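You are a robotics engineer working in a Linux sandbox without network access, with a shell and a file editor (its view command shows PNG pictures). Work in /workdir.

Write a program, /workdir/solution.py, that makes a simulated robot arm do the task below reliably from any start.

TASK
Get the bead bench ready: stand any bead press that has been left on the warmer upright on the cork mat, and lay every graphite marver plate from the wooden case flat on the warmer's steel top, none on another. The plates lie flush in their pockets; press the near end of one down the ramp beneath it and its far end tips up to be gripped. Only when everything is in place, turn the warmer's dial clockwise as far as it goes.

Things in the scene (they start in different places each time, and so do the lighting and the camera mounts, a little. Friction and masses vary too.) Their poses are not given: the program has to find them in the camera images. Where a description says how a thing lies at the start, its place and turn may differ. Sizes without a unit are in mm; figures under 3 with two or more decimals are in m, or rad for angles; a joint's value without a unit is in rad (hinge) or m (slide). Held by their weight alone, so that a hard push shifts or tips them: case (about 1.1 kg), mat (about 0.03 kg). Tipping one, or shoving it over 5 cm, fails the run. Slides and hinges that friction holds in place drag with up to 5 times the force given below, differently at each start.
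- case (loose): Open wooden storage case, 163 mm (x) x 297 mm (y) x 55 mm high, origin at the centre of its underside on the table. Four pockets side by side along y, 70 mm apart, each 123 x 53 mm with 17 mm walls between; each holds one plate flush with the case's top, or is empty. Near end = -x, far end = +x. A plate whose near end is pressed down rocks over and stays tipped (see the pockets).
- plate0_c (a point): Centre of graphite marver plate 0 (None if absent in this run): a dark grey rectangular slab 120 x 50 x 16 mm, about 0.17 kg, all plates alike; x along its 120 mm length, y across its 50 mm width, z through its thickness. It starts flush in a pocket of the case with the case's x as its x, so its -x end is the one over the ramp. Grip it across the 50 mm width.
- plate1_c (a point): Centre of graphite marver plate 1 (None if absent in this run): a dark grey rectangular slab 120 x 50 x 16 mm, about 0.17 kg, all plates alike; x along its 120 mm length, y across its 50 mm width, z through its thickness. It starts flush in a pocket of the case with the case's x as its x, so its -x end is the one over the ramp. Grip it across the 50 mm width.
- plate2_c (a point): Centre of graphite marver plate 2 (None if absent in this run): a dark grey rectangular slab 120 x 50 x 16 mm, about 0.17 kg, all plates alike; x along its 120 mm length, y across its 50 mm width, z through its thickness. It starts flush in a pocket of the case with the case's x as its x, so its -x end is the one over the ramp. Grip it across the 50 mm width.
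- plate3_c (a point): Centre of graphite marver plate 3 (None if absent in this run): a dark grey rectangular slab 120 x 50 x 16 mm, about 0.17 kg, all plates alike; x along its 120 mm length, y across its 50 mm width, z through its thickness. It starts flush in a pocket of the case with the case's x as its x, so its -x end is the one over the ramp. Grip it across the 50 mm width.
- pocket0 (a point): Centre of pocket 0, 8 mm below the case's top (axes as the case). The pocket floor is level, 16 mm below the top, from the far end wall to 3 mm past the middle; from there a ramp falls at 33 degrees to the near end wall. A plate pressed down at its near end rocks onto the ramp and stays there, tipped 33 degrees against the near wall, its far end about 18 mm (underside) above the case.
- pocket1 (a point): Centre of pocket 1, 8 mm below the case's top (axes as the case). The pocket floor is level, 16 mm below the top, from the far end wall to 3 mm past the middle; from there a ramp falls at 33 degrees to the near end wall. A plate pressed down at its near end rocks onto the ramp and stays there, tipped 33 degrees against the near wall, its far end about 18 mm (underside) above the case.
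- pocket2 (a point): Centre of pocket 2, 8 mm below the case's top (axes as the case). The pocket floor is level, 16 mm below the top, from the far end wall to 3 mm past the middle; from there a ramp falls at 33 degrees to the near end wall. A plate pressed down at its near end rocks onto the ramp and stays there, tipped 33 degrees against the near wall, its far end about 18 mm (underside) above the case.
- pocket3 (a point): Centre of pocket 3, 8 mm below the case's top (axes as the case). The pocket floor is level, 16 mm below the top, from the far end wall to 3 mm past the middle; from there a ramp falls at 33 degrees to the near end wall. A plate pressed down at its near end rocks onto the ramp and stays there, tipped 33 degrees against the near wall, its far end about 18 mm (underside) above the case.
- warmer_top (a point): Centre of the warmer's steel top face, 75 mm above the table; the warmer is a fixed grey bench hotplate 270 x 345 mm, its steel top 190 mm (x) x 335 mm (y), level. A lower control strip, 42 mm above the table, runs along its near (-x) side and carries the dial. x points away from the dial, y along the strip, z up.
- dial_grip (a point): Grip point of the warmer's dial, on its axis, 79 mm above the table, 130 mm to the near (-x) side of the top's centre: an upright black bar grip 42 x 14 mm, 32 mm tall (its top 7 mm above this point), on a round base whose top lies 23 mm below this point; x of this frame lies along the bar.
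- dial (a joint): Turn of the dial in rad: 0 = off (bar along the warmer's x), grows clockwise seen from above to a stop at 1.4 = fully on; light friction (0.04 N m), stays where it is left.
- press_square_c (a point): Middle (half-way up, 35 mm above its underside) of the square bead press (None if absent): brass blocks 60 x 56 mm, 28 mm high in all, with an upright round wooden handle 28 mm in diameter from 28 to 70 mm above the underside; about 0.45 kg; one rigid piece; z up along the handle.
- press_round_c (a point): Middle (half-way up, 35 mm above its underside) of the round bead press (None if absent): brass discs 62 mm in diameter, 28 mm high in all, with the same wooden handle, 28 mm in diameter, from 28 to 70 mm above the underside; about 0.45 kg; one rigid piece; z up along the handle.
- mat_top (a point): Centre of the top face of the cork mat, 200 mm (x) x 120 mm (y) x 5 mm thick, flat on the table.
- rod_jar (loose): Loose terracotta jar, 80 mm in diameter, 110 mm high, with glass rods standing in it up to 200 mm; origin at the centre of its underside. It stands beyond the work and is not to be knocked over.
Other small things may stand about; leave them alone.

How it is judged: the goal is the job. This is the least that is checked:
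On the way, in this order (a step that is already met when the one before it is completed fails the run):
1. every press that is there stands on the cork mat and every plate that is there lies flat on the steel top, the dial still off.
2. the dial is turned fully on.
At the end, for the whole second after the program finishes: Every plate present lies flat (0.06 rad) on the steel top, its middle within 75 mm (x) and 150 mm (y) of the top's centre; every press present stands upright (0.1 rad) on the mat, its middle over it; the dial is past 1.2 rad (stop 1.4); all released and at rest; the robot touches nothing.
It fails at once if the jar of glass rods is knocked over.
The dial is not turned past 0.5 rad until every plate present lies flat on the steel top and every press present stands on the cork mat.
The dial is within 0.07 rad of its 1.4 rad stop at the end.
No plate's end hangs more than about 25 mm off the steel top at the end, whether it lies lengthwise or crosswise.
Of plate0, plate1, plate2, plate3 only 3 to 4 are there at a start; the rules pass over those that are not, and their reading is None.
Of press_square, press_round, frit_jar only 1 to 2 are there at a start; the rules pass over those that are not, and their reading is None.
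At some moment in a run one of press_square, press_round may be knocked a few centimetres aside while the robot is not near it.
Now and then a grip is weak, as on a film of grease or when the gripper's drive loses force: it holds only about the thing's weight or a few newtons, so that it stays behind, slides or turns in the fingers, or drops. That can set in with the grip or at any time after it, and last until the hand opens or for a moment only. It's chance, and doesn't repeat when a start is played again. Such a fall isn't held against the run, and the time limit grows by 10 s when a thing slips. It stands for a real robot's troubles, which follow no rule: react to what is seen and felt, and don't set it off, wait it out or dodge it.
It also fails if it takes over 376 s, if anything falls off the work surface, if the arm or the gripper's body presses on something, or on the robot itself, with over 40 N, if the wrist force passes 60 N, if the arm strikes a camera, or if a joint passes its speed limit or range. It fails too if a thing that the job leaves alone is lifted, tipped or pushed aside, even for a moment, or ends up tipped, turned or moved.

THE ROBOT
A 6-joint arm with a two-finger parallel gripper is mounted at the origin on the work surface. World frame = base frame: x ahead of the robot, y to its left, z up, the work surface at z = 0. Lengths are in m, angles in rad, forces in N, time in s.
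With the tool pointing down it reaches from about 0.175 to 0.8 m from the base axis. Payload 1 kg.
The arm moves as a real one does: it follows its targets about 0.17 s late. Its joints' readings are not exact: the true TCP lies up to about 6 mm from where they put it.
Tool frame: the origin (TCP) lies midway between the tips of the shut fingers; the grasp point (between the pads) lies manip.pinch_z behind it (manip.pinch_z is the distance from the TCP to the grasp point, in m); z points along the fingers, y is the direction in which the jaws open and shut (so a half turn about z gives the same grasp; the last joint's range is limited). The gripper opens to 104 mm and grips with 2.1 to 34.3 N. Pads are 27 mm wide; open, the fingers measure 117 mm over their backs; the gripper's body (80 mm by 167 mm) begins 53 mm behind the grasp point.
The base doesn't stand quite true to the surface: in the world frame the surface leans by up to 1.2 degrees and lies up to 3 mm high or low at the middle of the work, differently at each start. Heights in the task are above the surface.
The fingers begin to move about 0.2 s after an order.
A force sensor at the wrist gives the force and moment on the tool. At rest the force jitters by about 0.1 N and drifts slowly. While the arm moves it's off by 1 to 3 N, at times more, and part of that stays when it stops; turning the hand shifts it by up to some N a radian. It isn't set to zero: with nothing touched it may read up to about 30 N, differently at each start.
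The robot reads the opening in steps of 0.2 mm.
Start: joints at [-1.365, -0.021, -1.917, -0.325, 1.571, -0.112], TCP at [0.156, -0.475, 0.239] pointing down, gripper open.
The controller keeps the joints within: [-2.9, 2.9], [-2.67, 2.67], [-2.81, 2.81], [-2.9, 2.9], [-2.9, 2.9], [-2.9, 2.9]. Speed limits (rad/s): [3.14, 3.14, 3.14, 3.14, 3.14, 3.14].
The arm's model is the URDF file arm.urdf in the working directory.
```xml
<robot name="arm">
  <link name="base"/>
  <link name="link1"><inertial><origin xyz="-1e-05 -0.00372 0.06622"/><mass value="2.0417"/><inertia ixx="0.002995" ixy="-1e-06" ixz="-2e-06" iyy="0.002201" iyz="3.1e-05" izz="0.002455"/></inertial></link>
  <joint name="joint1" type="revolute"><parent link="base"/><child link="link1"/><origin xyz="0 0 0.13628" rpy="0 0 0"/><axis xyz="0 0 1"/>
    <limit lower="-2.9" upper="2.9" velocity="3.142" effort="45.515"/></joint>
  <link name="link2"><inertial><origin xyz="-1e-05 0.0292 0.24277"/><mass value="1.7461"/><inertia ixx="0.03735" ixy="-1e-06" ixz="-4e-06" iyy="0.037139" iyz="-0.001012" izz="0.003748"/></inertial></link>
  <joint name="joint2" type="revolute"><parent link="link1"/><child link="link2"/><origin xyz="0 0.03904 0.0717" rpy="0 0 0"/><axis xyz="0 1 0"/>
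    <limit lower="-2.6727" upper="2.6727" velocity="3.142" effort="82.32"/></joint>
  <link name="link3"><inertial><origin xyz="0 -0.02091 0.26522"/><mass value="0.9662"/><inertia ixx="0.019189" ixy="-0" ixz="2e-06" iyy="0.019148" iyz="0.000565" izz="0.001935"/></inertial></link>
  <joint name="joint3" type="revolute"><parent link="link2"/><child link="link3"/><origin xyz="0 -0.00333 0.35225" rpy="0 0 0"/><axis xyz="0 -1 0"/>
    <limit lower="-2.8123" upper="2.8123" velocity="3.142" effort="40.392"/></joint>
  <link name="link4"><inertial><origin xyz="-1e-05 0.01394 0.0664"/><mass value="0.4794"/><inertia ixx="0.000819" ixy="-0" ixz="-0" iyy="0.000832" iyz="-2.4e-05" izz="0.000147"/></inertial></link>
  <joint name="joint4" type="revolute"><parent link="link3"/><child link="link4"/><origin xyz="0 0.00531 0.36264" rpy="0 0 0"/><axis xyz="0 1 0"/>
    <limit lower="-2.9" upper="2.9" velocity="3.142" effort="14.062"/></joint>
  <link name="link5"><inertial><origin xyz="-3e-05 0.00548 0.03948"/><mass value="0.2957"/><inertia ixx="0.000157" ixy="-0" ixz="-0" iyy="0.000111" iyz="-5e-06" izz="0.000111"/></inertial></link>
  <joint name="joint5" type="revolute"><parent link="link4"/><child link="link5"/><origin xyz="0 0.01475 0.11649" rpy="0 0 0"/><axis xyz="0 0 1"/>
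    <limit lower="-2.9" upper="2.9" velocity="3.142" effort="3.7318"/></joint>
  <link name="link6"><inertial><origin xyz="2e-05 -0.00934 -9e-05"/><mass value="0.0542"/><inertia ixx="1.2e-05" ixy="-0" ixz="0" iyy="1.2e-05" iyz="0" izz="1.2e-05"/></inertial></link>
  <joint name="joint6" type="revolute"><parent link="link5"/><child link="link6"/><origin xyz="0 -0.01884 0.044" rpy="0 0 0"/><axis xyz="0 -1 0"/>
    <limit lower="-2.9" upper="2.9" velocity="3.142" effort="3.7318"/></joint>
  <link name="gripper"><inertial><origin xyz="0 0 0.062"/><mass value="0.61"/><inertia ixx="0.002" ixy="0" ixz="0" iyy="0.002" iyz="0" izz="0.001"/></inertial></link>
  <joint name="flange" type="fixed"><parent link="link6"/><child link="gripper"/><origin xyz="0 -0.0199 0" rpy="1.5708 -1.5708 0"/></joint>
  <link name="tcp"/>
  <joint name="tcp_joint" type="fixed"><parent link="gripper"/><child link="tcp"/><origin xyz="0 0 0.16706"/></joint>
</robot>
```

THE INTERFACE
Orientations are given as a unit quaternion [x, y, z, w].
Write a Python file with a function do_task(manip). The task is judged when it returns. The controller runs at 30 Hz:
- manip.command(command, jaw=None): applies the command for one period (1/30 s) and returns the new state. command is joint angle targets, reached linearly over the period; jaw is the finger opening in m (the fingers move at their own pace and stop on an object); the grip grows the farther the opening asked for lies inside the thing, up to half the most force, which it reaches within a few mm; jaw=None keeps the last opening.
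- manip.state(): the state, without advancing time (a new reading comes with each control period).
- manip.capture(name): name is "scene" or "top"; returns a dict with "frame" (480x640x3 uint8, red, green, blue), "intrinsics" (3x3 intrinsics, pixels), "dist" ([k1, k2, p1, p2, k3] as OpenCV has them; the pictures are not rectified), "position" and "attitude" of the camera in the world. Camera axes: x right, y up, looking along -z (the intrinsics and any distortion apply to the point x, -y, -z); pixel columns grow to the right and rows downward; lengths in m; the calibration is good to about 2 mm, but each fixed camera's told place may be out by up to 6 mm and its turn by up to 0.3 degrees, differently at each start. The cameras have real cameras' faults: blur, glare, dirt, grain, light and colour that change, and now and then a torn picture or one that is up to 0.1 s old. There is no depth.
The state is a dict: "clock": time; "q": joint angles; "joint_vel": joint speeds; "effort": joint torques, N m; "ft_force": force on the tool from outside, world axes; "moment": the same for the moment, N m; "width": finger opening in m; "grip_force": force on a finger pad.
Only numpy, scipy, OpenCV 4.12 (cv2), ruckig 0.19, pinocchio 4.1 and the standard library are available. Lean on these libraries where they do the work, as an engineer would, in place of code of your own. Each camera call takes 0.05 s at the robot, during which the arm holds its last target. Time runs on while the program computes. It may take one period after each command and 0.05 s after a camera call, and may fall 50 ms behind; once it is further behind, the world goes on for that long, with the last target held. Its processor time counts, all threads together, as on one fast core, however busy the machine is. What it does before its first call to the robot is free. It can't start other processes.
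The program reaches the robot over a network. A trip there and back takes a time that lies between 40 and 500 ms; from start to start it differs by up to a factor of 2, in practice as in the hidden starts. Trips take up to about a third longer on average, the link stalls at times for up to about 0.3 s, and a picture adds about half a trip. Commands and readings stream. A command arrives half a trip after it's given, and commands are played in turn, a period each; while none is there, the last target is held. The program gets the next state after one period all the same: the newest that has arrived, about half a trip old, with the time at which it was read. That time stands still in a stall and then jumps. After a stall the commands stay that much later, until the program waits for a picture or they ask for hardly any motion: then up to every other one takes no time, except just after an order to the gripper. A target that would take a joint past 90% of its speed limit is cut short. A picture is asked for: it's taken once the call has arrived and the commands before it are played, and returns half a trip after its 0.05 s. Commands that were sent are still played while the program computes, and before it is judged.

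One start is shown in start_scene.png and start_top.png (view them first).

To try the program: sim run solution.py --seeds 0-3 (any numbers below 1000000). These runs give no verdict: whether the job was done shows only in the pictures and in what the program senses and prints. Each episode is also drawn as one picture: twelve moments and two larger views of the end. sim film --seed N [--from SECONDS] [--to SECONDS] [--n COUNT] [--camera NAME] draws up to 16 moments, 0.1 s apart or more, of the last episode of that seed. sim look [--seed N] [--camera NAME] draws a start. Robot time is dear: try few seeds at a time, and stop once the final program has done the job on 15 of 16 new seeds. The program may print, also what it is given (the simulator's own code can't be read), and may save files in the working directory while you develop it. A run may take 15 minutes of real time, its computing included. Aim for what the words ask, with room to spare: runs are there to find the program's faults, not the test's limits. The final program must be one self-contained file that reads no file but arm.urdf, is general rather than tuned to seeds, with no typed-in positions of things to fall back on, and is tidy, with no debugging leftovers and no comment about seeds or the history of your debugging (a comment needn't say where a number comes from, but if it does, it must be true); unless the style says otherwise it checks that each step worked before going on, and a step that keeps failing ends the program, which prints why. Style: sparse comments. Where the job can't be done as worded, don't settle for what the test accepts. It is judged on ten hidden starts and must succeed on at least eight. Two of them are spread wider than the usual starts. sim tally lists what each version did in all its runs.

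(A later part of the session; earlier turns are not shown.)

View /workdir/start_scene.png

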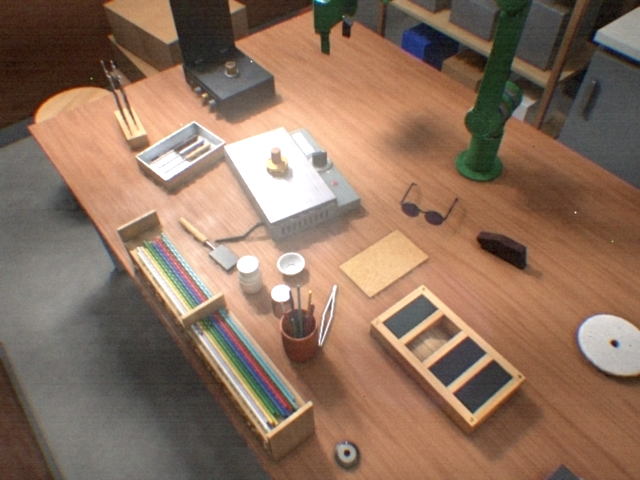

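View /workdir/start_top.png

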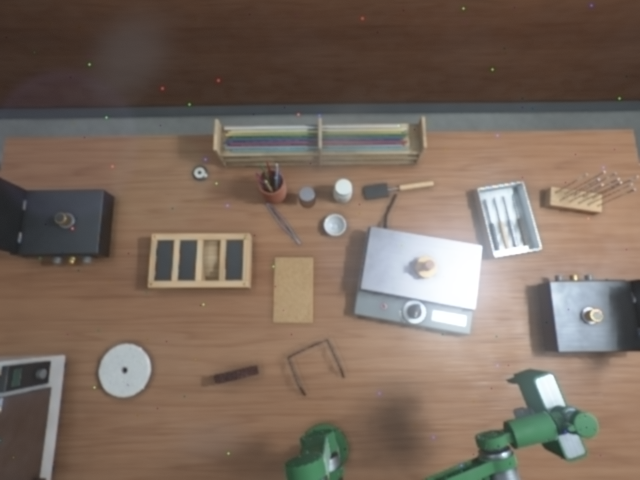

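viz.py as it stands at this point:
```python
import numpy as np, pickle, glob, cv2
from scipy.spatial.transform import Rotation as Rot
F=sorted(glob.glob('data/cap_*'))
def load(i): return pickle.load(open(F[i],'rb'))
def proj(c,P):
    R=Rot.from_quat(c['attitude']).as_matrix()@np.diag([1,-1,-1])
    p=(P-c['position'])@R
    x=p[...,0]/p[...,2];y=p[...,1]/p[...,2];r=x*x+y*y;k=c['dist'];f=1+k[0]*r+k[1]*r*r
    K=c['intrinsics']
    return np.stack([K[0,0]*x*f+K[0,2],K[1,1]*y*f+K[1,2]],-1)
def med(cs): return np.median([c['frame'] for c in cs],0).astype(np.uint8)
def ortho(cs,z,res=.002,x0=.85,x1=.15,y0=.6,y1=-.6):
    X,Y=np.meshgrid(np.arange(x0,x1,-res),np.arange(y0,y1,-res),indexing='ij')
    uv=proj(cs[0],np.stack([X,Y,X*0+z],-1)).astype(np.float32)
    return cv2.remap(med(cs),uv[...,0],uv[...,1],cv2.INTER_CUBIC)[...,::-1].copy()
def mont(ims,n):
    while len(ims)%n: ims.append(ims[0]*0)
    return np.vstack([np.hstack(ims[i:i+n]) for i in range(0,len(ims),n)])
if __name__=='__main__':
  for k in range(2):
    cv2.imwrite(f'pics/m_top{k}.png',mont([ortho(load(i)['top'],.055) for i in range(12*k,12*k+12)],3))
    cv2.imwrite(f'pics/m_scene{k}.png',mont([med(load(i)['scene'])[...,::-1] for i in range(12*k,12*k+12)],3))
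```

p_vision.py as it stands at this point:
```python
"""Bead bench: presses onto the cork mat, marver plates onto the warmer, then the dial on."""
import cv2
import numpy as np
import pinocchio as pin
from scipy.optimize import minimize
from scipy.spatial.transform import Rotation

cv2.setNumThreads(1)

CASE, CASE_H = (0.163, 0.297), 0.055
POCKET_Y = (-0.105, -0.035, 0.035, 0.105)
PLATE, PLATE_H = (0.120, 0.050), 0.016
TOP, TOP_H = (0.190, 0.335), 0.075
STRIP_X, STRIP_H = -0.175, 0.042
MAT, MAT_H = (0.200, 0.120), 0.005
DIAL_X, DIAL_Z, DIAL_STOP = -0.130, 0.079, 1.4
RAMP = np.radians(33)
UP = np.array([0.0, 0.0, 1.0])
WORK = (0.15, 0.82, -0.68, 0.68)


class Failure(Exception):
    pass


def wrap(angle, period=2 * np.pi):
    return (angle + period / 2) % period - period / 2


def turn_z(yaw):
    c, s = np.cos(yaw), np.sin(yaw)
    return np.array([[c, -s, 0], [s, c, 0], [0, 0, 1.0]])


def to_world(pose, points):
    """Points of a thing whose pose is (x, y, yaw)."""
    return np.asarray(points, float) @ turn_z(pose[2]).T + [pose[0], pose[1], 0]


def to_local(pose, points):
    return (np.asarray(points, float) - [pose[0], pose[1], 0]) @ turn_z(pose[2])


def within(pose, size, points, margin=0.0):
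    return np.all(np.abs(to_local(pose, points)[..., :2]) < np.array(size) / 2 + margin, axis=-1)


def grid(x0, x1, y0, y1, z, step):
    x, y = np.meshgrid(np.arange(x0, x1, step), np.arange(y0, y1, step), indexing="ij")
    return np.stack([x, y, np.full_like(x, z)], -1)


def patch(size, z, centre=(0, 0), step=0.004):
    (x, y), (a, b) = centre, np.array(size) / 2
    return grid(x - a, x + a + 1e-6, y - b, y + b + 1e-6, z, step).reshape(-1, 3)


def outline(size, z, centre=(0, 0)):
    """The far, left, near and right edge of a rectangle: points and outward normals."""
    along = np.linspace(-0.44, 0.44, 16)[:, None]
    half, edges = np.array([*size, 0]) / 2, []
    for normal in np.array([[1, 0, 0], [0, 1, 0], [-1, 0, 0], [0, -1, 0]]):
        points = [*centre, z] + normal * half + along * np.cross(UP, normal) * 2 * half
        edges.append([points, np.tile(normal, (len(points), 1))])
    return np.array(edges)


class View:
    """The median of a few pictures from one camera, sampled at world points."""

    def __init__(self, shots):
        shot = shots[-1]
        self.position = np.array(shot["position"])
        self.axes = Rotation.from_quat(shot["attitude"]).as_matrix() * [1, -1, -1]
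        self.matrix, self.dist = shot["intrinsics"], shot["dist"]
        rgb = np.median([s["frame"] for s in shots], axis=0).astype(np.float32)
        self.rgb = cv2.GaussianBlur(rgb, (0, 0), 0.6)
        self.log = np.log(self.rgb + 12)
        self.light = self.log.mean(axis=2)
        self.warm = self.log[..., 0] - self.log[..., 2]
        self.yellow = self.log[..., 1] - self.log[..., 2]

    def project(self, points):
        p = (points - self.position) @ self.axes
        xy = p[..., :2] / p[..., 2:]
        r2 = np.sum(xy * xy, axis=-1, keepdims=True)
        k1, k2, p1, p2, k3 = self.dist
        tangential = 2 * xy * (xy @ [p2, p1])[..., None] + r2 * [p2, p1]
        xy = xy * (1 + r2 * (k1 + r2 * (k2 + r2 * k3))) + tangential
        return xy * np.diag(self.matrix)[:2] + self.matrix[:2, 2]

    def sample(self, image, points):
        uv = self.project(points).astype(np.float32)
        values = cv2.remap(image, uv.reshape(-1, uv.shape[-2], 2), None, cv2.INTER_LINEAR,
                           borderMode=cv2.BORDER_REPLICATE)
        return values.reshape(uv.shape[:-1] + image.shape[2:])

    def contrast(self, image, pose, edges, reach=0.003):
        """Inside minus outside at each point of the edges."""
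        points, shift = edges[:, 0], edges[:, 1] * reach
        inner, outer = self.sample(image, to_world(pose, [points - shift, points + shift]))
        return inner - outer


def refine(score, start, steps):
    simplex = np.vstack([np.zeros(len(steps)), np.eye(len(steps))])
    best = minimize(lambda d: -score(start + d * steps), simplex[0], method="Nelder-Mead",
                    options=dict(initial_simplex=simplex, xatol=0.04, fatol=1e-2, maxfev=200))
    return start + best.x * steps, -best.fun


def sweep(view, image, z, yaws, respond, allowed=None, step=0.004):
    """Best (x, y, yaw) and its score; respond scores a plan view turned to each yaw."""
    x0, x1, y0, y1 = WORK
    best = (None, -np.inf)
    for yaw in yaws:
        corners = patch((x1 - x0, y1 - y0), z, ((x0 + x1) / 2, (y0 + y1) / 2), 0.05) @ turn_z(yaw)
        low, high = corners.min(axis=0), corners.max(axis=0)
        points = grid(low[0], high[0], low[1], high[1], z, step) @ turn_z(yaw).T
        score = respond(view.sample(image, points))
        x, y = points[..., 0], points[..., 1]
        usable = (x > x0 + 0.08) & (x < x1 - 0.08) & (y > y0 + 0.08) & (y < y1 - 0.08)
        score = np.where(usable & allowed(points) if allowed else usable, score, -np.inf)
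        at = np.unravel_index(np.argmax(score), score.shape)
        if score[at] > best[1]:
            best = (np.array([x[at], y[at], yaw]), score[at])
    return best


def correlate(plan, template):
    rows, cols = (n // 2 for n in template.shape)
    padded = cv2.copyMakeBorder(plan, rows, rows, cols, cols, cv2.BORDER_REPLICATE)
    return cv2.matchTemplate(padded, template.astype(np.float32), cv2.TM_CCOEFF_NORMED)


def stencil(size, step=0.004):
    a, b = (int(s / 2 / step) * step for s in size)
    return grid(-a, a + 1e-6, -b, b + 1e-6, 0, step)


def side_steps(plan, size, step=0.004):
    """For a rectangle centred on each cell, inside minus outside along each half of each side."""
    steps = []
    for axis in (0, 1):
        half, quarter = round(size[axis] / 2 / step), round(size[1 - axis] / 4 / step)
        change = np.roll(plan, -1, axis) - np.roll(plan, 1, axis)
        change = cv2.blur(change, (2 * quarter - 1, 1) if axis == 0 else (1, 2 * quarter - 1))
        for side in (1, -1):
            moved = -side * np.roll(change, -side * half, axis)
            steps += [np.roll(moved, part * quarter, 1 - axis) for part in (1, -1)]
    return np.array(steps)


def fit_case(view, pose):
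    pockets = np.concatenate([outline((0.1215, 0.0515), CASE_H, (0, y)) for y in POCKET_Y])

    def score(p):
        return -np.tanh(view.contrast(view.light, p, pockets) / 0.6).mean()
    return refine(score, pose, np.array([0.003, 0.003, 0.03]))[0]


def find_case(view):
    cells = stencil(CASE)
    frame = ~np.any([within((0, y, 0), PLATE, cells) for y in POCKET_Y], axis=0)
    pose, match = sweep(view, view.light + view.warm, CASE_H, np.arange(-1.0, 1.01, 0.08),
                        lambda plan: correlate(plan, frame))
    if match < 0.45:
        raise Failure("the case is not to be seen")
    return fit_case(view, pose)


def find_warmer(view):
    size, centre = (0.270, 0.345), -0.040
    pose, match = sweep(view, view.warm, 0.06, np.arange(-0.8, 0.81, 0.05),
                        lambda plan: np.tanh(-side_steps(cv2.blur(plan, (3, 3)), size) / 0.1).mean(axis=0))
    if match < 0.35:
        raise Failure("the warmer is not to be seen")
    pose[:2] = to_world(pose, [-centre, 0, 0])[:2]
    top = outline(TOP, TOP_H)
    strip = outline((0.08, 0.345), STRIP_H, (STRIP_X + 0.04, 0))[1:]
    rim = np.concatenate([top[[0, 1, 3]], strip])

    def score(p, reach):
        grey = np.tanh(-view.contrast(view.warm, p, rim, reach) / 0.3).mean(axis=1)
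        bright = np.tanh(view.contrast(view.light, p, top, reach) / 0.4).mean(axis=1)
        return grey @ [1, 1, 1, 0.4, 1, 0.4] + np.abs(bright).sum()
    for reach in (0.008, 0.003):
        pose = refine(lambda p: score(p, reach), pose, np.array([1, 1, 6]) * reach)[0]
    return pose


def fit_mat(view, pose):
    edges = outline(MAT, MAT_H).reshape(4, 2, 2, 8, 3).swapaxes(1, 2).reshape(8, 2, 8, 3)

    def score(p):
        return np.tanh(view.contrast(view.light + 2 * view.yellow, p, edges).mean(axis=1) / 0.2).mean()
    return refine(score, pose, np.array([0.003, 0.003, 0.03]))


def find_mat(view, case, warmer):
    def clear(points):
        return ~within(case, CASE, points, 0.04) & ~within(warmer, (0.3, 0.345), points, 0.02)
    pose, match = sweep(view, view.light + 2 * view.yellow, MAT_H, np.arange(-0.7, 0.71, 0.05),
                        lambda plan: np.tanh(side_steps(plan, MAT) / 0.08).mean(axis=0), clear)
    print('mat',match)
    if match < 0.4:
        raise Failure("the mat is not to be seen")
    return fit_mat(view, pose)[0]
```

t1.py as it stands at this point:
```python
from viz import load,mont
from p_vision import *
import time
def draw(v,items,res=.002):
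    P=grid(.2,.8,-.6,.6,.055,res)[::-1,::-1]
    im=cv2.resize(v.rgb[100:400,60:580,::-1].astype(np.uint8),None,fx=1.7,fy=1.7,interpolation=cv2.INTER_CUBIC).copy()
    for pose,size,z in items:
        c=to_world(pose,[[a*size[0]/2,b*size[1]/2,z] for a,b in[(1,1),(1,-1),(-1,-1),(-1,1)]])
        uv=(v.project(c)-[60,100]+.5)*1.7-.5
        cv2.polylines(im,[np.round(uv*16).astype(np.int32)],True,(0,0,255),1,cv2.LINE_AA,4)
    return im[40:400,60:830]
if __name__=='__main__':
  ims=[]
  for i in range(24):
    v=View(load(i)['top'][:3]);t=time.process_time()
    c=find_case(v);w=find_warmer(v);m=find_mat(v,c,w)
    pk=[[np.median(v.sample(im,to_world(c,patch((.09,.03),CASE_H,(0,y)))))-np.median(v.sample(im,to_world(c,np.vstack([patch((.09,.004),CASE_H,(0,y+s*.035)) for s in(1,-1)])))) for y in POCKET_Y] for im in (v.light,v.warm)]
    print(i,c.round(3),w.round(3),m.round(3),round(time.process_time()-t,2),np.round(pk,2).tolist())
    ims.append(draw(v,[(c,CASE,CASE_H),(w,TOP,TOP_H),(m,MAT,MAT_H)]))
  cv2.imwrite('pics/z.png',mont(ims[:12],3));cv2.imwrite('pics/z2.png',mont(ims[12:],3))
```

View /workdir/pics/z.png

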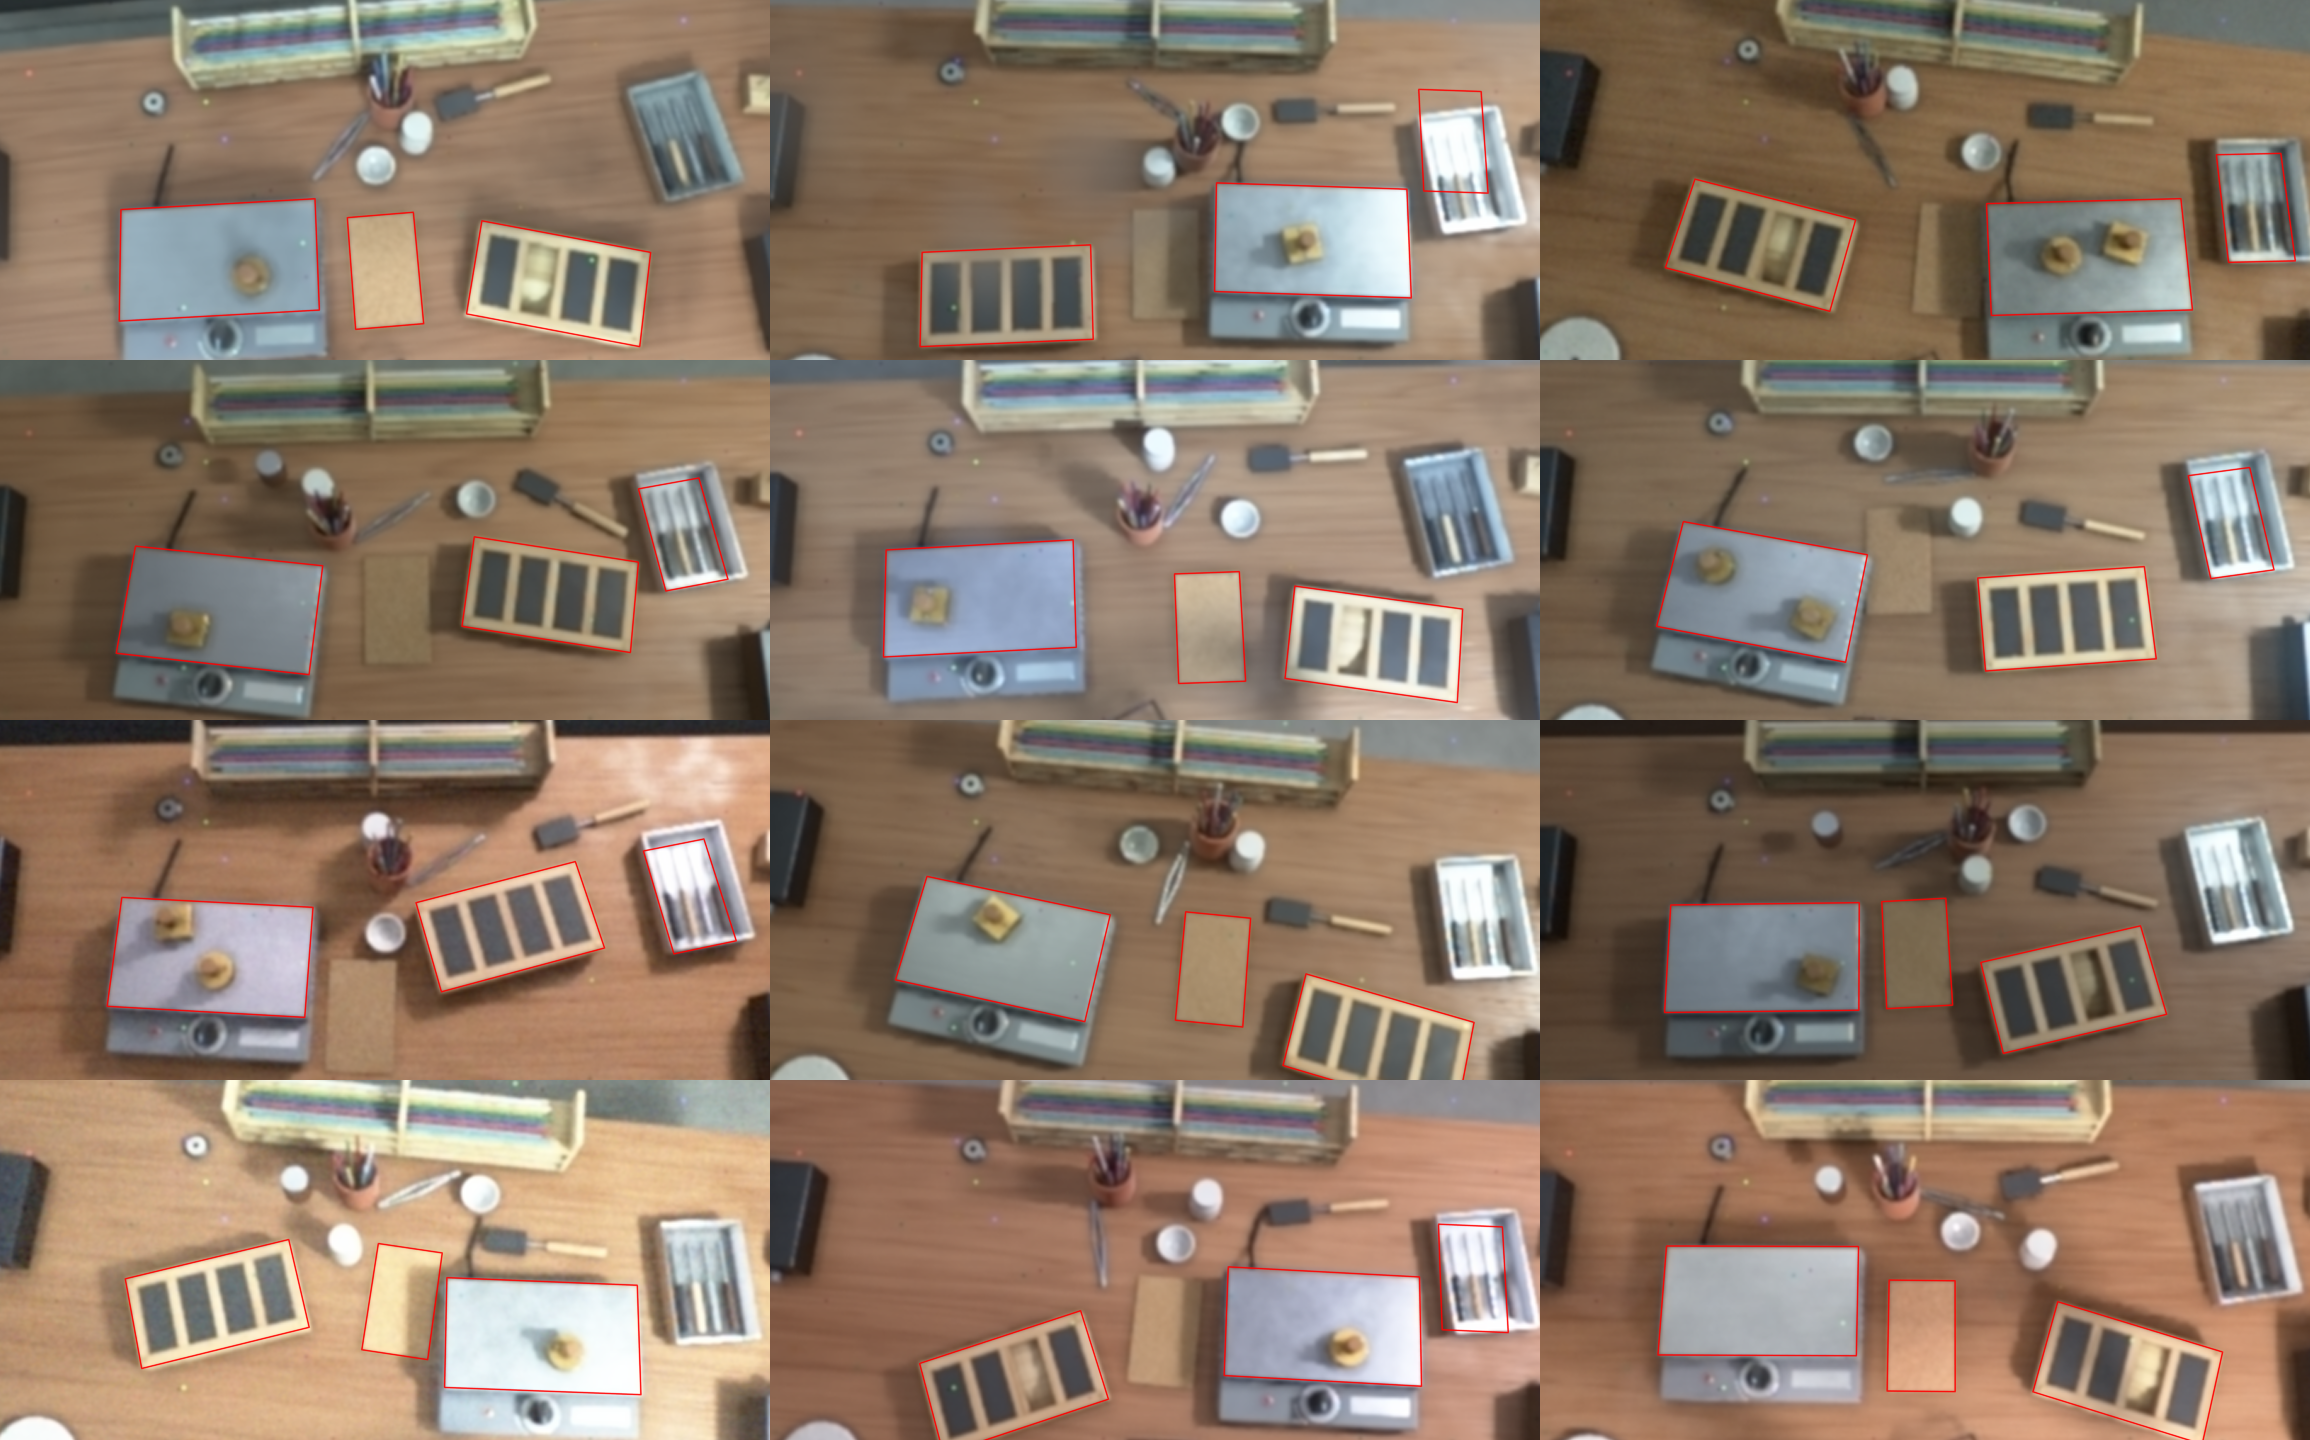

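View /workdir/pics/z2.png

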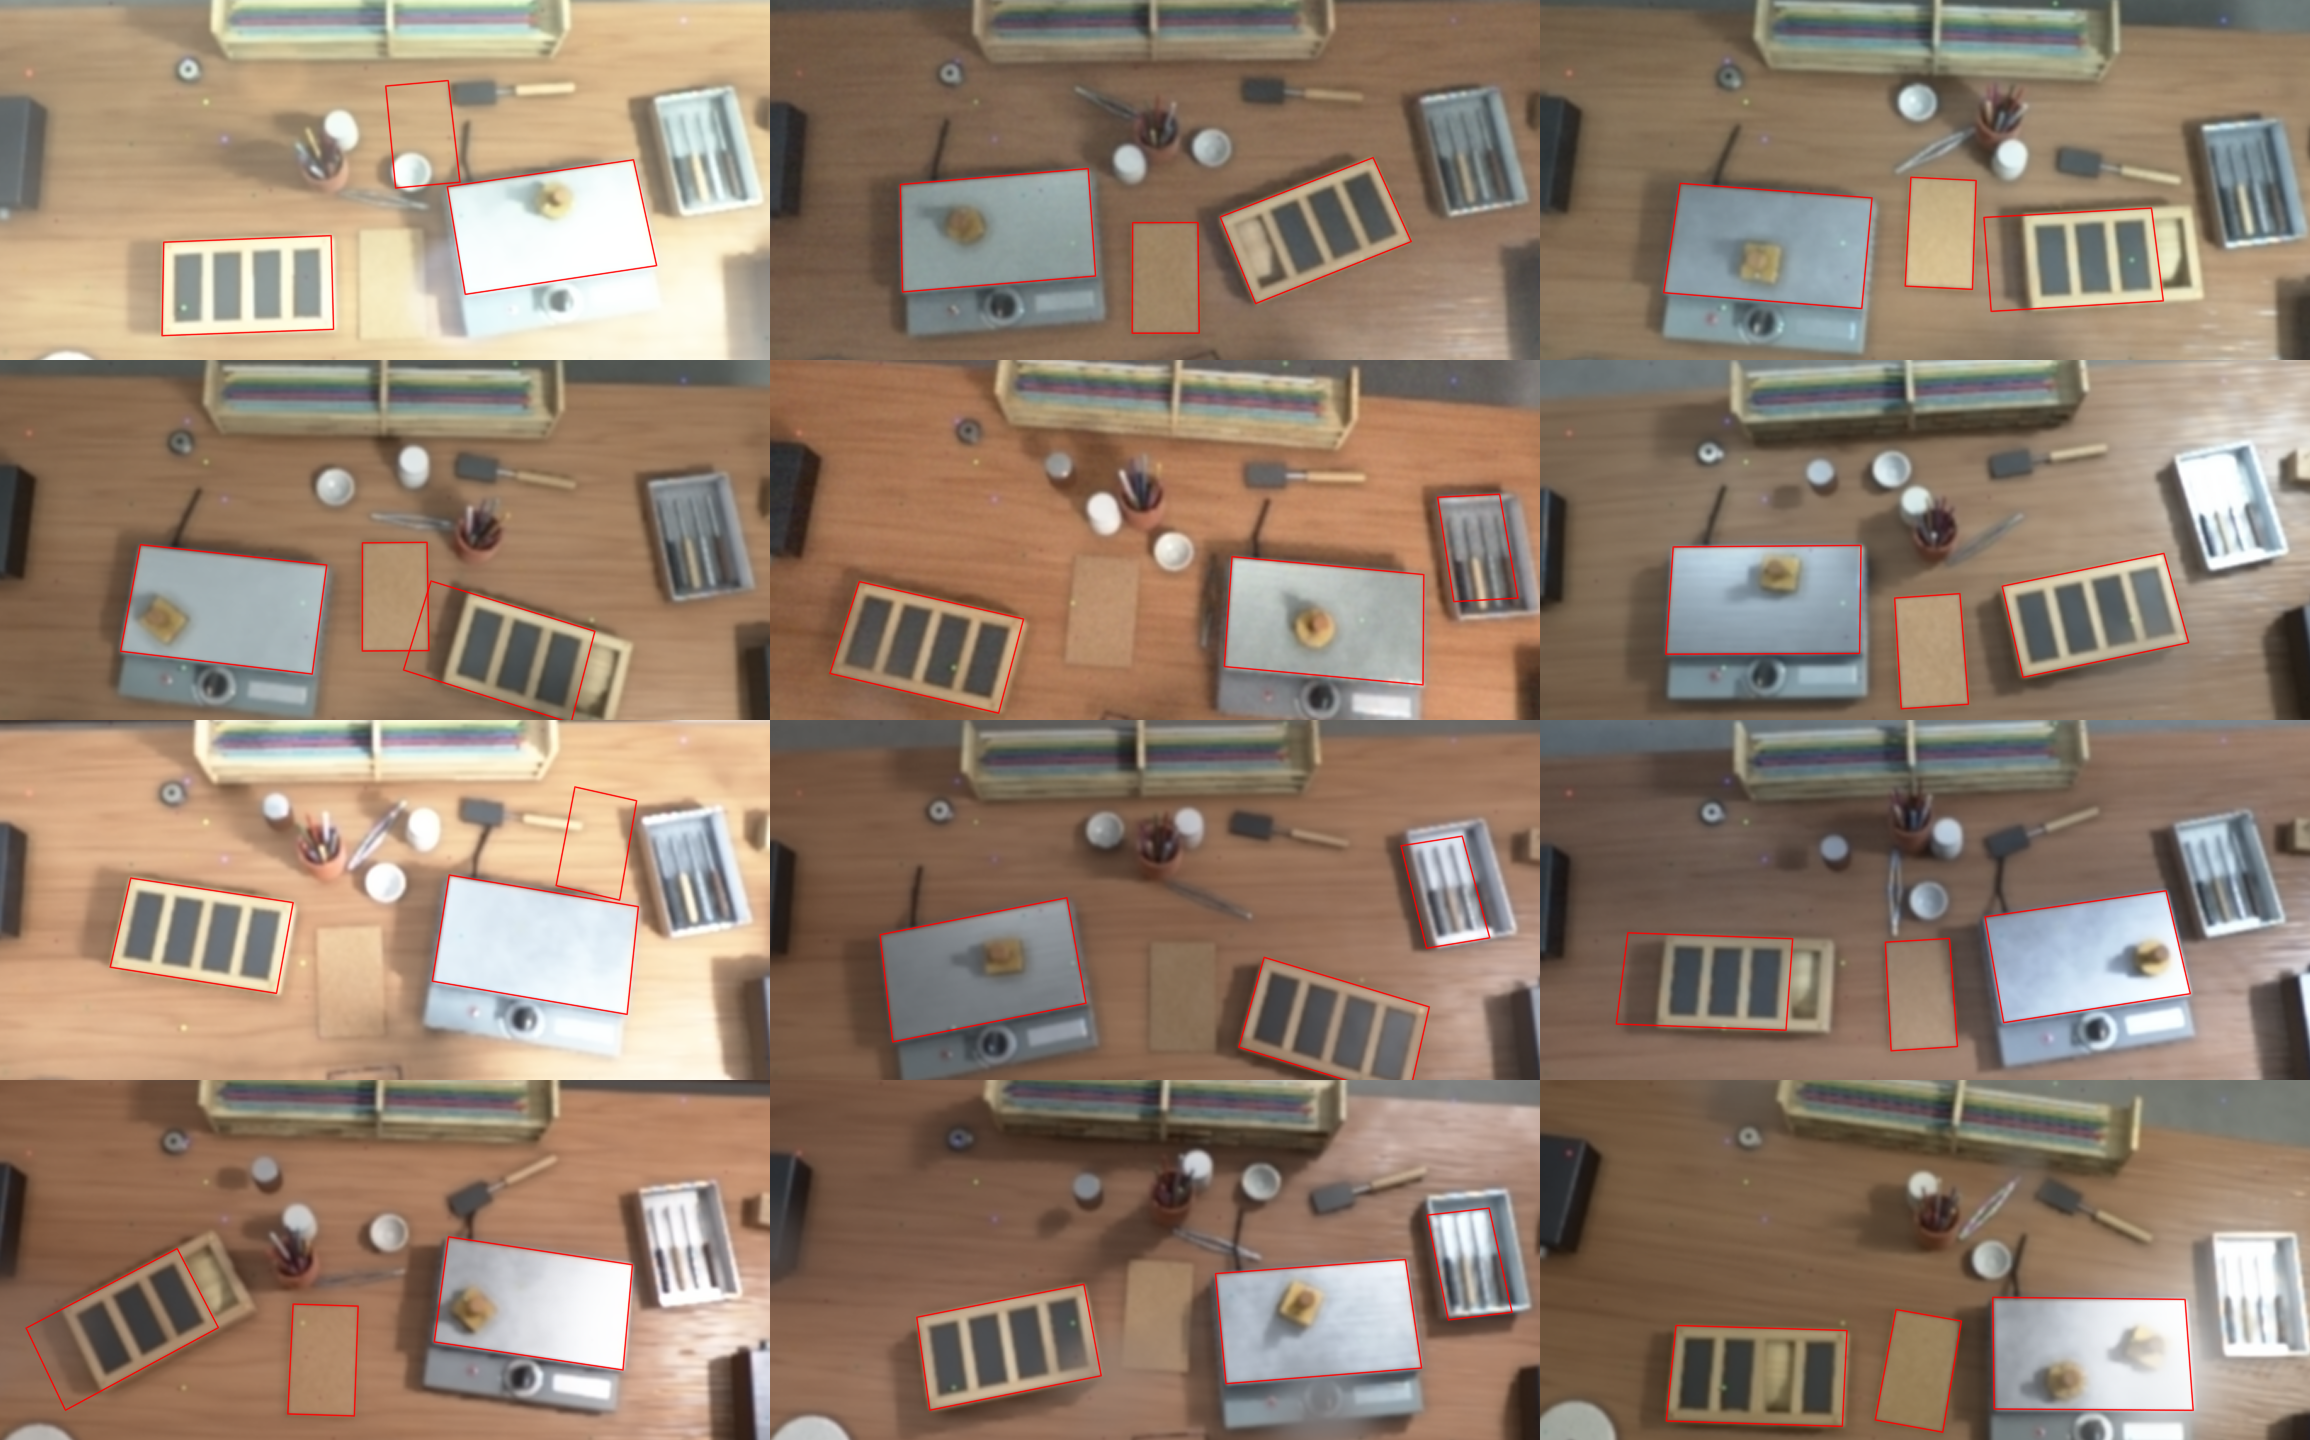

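```bash
cd /workdir; python - <<'E'
s=open('p_vision.py').read()
s=s.replace("self.yellow = self.log[..., 1] - self.log[..., 2]","self.yellow = self.log @ np.float32([-1, 2, -1])")
s=s.replace('''        raise Failure("the case is not to be seen")
    return fit_case(view, pose)''','''        raise Failure("the case is not to be seen")
    # With an end pocket empty, the pattern also fits one pocket along.
    ends = [patch((0.14, 0.008), CASE_H, (0, y)) for y in (-0.14, 0.14)]
    pose = fit_case(view, pose)
    options = [np.append(to_world(pose, [0, y, 0])[:2], pose[2]) for y in (-0.07, 0, 0.07)]
    wood = [view.sample(view.yellow + 0.3 * view.light, to_world(p, ends)).mean() for p in options]
    print('wood',np.round(wood,2),round(match,2))
    return fit_case(view, options[np.argmax(wood)])''')
s=s.replace("view.contrast(view.light + 2 * view.yellow, p, edges).mean(axis=1) / 0.2","view.contrast(view.yellow + 0.3 * view.light, p, edges).mean(axis=1) / 0.15")
a=s.index("    pose, match = sweep(view, view.light + 2 * view.yellow, MAT_H")
b=s.index("    print('mat'")
s=s[:a]+'''
    def respond(plan):
        sides = np.tanh(side_steps(cv2.blur(plan, (3, 3)), MAT) / 0.03).mean(axis=0)
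        return sides * np.clip(correlate(plan, within((0, 0, 0), MAT, stencil((0.232, 0.152)))), 0, 1)
    pose, match = sweep(view, view.yellow, MAT_H, np.arange(-0.7, 0.71, 0.05), respond, clear)
'''+s[b:]
s=s.replace("if match < 0.4:","if match < 0.15:")
open('p_vision.py','w').write(s)
E
sed -i 's/np.round(pk,2).tolist()/np.round(pk[1],2)/' t1.py; python t1.py | paste - - -
python - <<'E'
from viz import *
from p_vision import *
ims=[]
for i in [1,2,3,5,6,12,18,22,23]:
    v=View(load(i)['top'][:3]); y=v.sample(v.yellow,grid(.2,.8,-.6,.6,0,.002)[::-1,::-1]); ims.append(np.clip(100+y*500,0,255).astype(np.uint8))
cv2.imwrite('pics/z3.png',mont(ims,3))
E
```

View /workdir/pics/z3.png

```text
wood [1.61 1.71 1.62] 0.75	mat 0.6979314	0 [ 0.413 -0.298 -0.292] [ 0.512  0.277 -0.046] [ 0.472 -0.003 -0.019] 1.14 [-0.35 -0.35  0.01 -0.34]
wood [1.53 1.59 1.5 ] 0.9	mat 0.40828282	1 [0.411 0.246 0.065] [ 0.516 -0.282 -0.014] [ 0.479 -0.03   0.014] 1.06 [-0.32 -0.29 -0.22 -0.31]
wood [1.56 1.63 1.51] 0.75	mat 0.21783525	2 [ 0.468  0.291 -0.124] [ 0.514 -0.268  0.151] [ 0.518 -0.017  0.126] 1.02 [-0.36 -0.   -0.33 -0.33]
wood [1.59 1.63 1.54] 0.92	mat 0.510533	3 [ 0.534 -0.309 -0.187] [ 0.521  0.271 -0.136] [ 0.522 -0.037 -0.021] 1.01 [-0.29 -0.24 -0.26 -0.31]
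wood [1.57 1.68 1.57] 0.74	mat 0.59323436	4 [ 0.417 -0.396 -0.176] [0.519 0.291 0.017] [ 0.462 -0.113  0.001] 1.07 [-0.27 -0.28  0.01 -0.32]
wood [1.61 1.7  1.55] 0.91	mat 0.17218935	5 [ 0.462 -0.262  0.081] [ 0.501  0.268 -0.168] [ 0.714 -0.567 -0.101] 1.07 [-0.25 -0.24 -0.28 -0.32]
wood [1.53 1.6  1.51] 0.91	mat 0.49462858	6 [ 0.589 -0.236  0.246] [ 0.538  0.281 -0.067] [ 0.441  0.027 -0.045] 1.07 [-0.27 -0.25 -0.29 -0.28]
wood [1.52 1.68 1.58] 0.92	mat 0.5098769	7 [ 0.412 -0.39  -0.192] [ 0.512  0.265 -0.116] [ 0.523 -0.103  0.001] 1.05 [-0.3  -0.28 -0.29 -0.29]
wood [1.48 1.55 1.42] 0.82	mat 0.6090556	8 [ 0.459 -0.266  0.216] [0.517 0.278 0.004] [0.533 0.01  0.05 ] 1.09 [-0.29  0.09 -0.26 -0.28]
wood [1.66 1.72 1.64] 0.92	mat 0.5192768	9 [0.533 0.297 0.344] [ 0.529 -0.273  0.058] [ 0.578 -0.029 -0.053] 1.07 [-0.27 -0.24 -0.22 -0.27]
wood [1.49 1.56 1.42] 0.75	mat 0.81709546	10 [0.392 0.252 0.396] [ 0.526 -0.276  0.019] [ 0.507 -0.005 -0.024] 1.06 [-0.33 -0.02 -0.36 -0.34]
wood [1.52 1.6  1.52] 0.69	mat 0.2434007	11 [ 0.415 -0.343 -0.292] [0.529 0.291 0.008] [ 0.684 -0.572  0.133] 1.05 [-0.3   0.03 -0.3  -0.31]
wood [1.76 1.75 1.7 ] 0.93	mat 0.18417022	12 [0.411 0.183 0.034] [ 0.508 -0.277  0.142] [ 0.65  -0.577  0.165] 1.06 [ 0.15 -0.14 -0.15 -0.12]
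wood [1.5  1.62 1.53] 0.76	mat 0.5680182	13 [ 0.522 -0.275  0.354] [0.529 0.285 0.066] [ 0.447 -0.009 -0.012] 1.05 [-0.28 -0.28 -0.31 -0.02]
wood [1.75 1.65 1.72] 0.86	mat 0.55753815	14 [ 0.514 -0.314  0.1  ] [ 0.506  0.278 -0.035] [ 0.552 -0.016 -0.001] 1.05 [-0.01 -0.29 -0.28 -0.32]
wood [1.67 1.58 1.6 ] 0.8	mat 0.43793344	15 [ 0.424 -0.276 -0.284] [ 0.506  0.269 -0.094] [ 0.543 -0.026  0.03 ] 1.05 [ 0.01 -0.31 -0.31 -0.31]
wood [1.51 1.59 1.48] 0.92	mat 0.33915058	16 [ 0.412  0.386 -0.141] [ 0.51  -0.288 -0.014] [0.507 0.096 0.002] 1.06 [-0.33 -0.27 -0.24 -0.27]
wood [1.59 1.67 1.56] 0.9	mat 0.34619376	17 [ 0.462 -0.296  0.132] [ 0.526  0.279 -0.061] [ 0.424 -0.005  0.001] 1.07 [-0.23 -0.24 -0.26 -0.29]
wood [1.66 1.73 1.6 ] 0.93	mat 0.3495657	18 [ 0.554  0.314 -0.171] [ 0.524 -0.269 -0.189] [0.474 0.055 0.021] 1.1 [-0.26 -0.27 -0.27 -0.29]
wood [1.5  1.53 1.48] 0.88	mat 0.62500507	19 [ 0.407 -0.316 -0.321] [0.519 0.291 0.178] [ 0.474 -0.059 -0.025] 1.16 [-0.28 -0.26 -0.26 -0.27]
wood [1.59 1.47 1.48] 0.83	mat 0.55581963	20 [ 0.493  0.309 -0.07 ] [ 0.513 -0.297  0.106] [ 0.466 -0.001  0.022] 1.14 [-0.02 -0.33 -0.3  -0.33]
wood [1.51 1.46 1.44] 0.81	mat 0.49345937	21 [0.515 0.388 0.534] [ 0.543 -0.279 -0.121] [ 0.437  0.094 -0.004] 1.15 [ 0.01 -0.34 -0.31 -0.26]
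wood [1.53 1.58 1.48] 0.91	mat 0.6477943	22 [0.437 0.245 0.257] [ 0.509 -0.285  0.133] [ 0.515 -0.011 -0.007] 1.18 [-0.23 -0.24 -0.24 -0.27]
wood [1.56 1.63 1.53] 0.72	mat 0.6612567	23 [0.391 0.272 0.113] [ 0.505 -0.286  0.13 ] [ 0.444  0.001 -0.033] 1.17 [-0.33  0.04 -0.32 -0.3 ]
```

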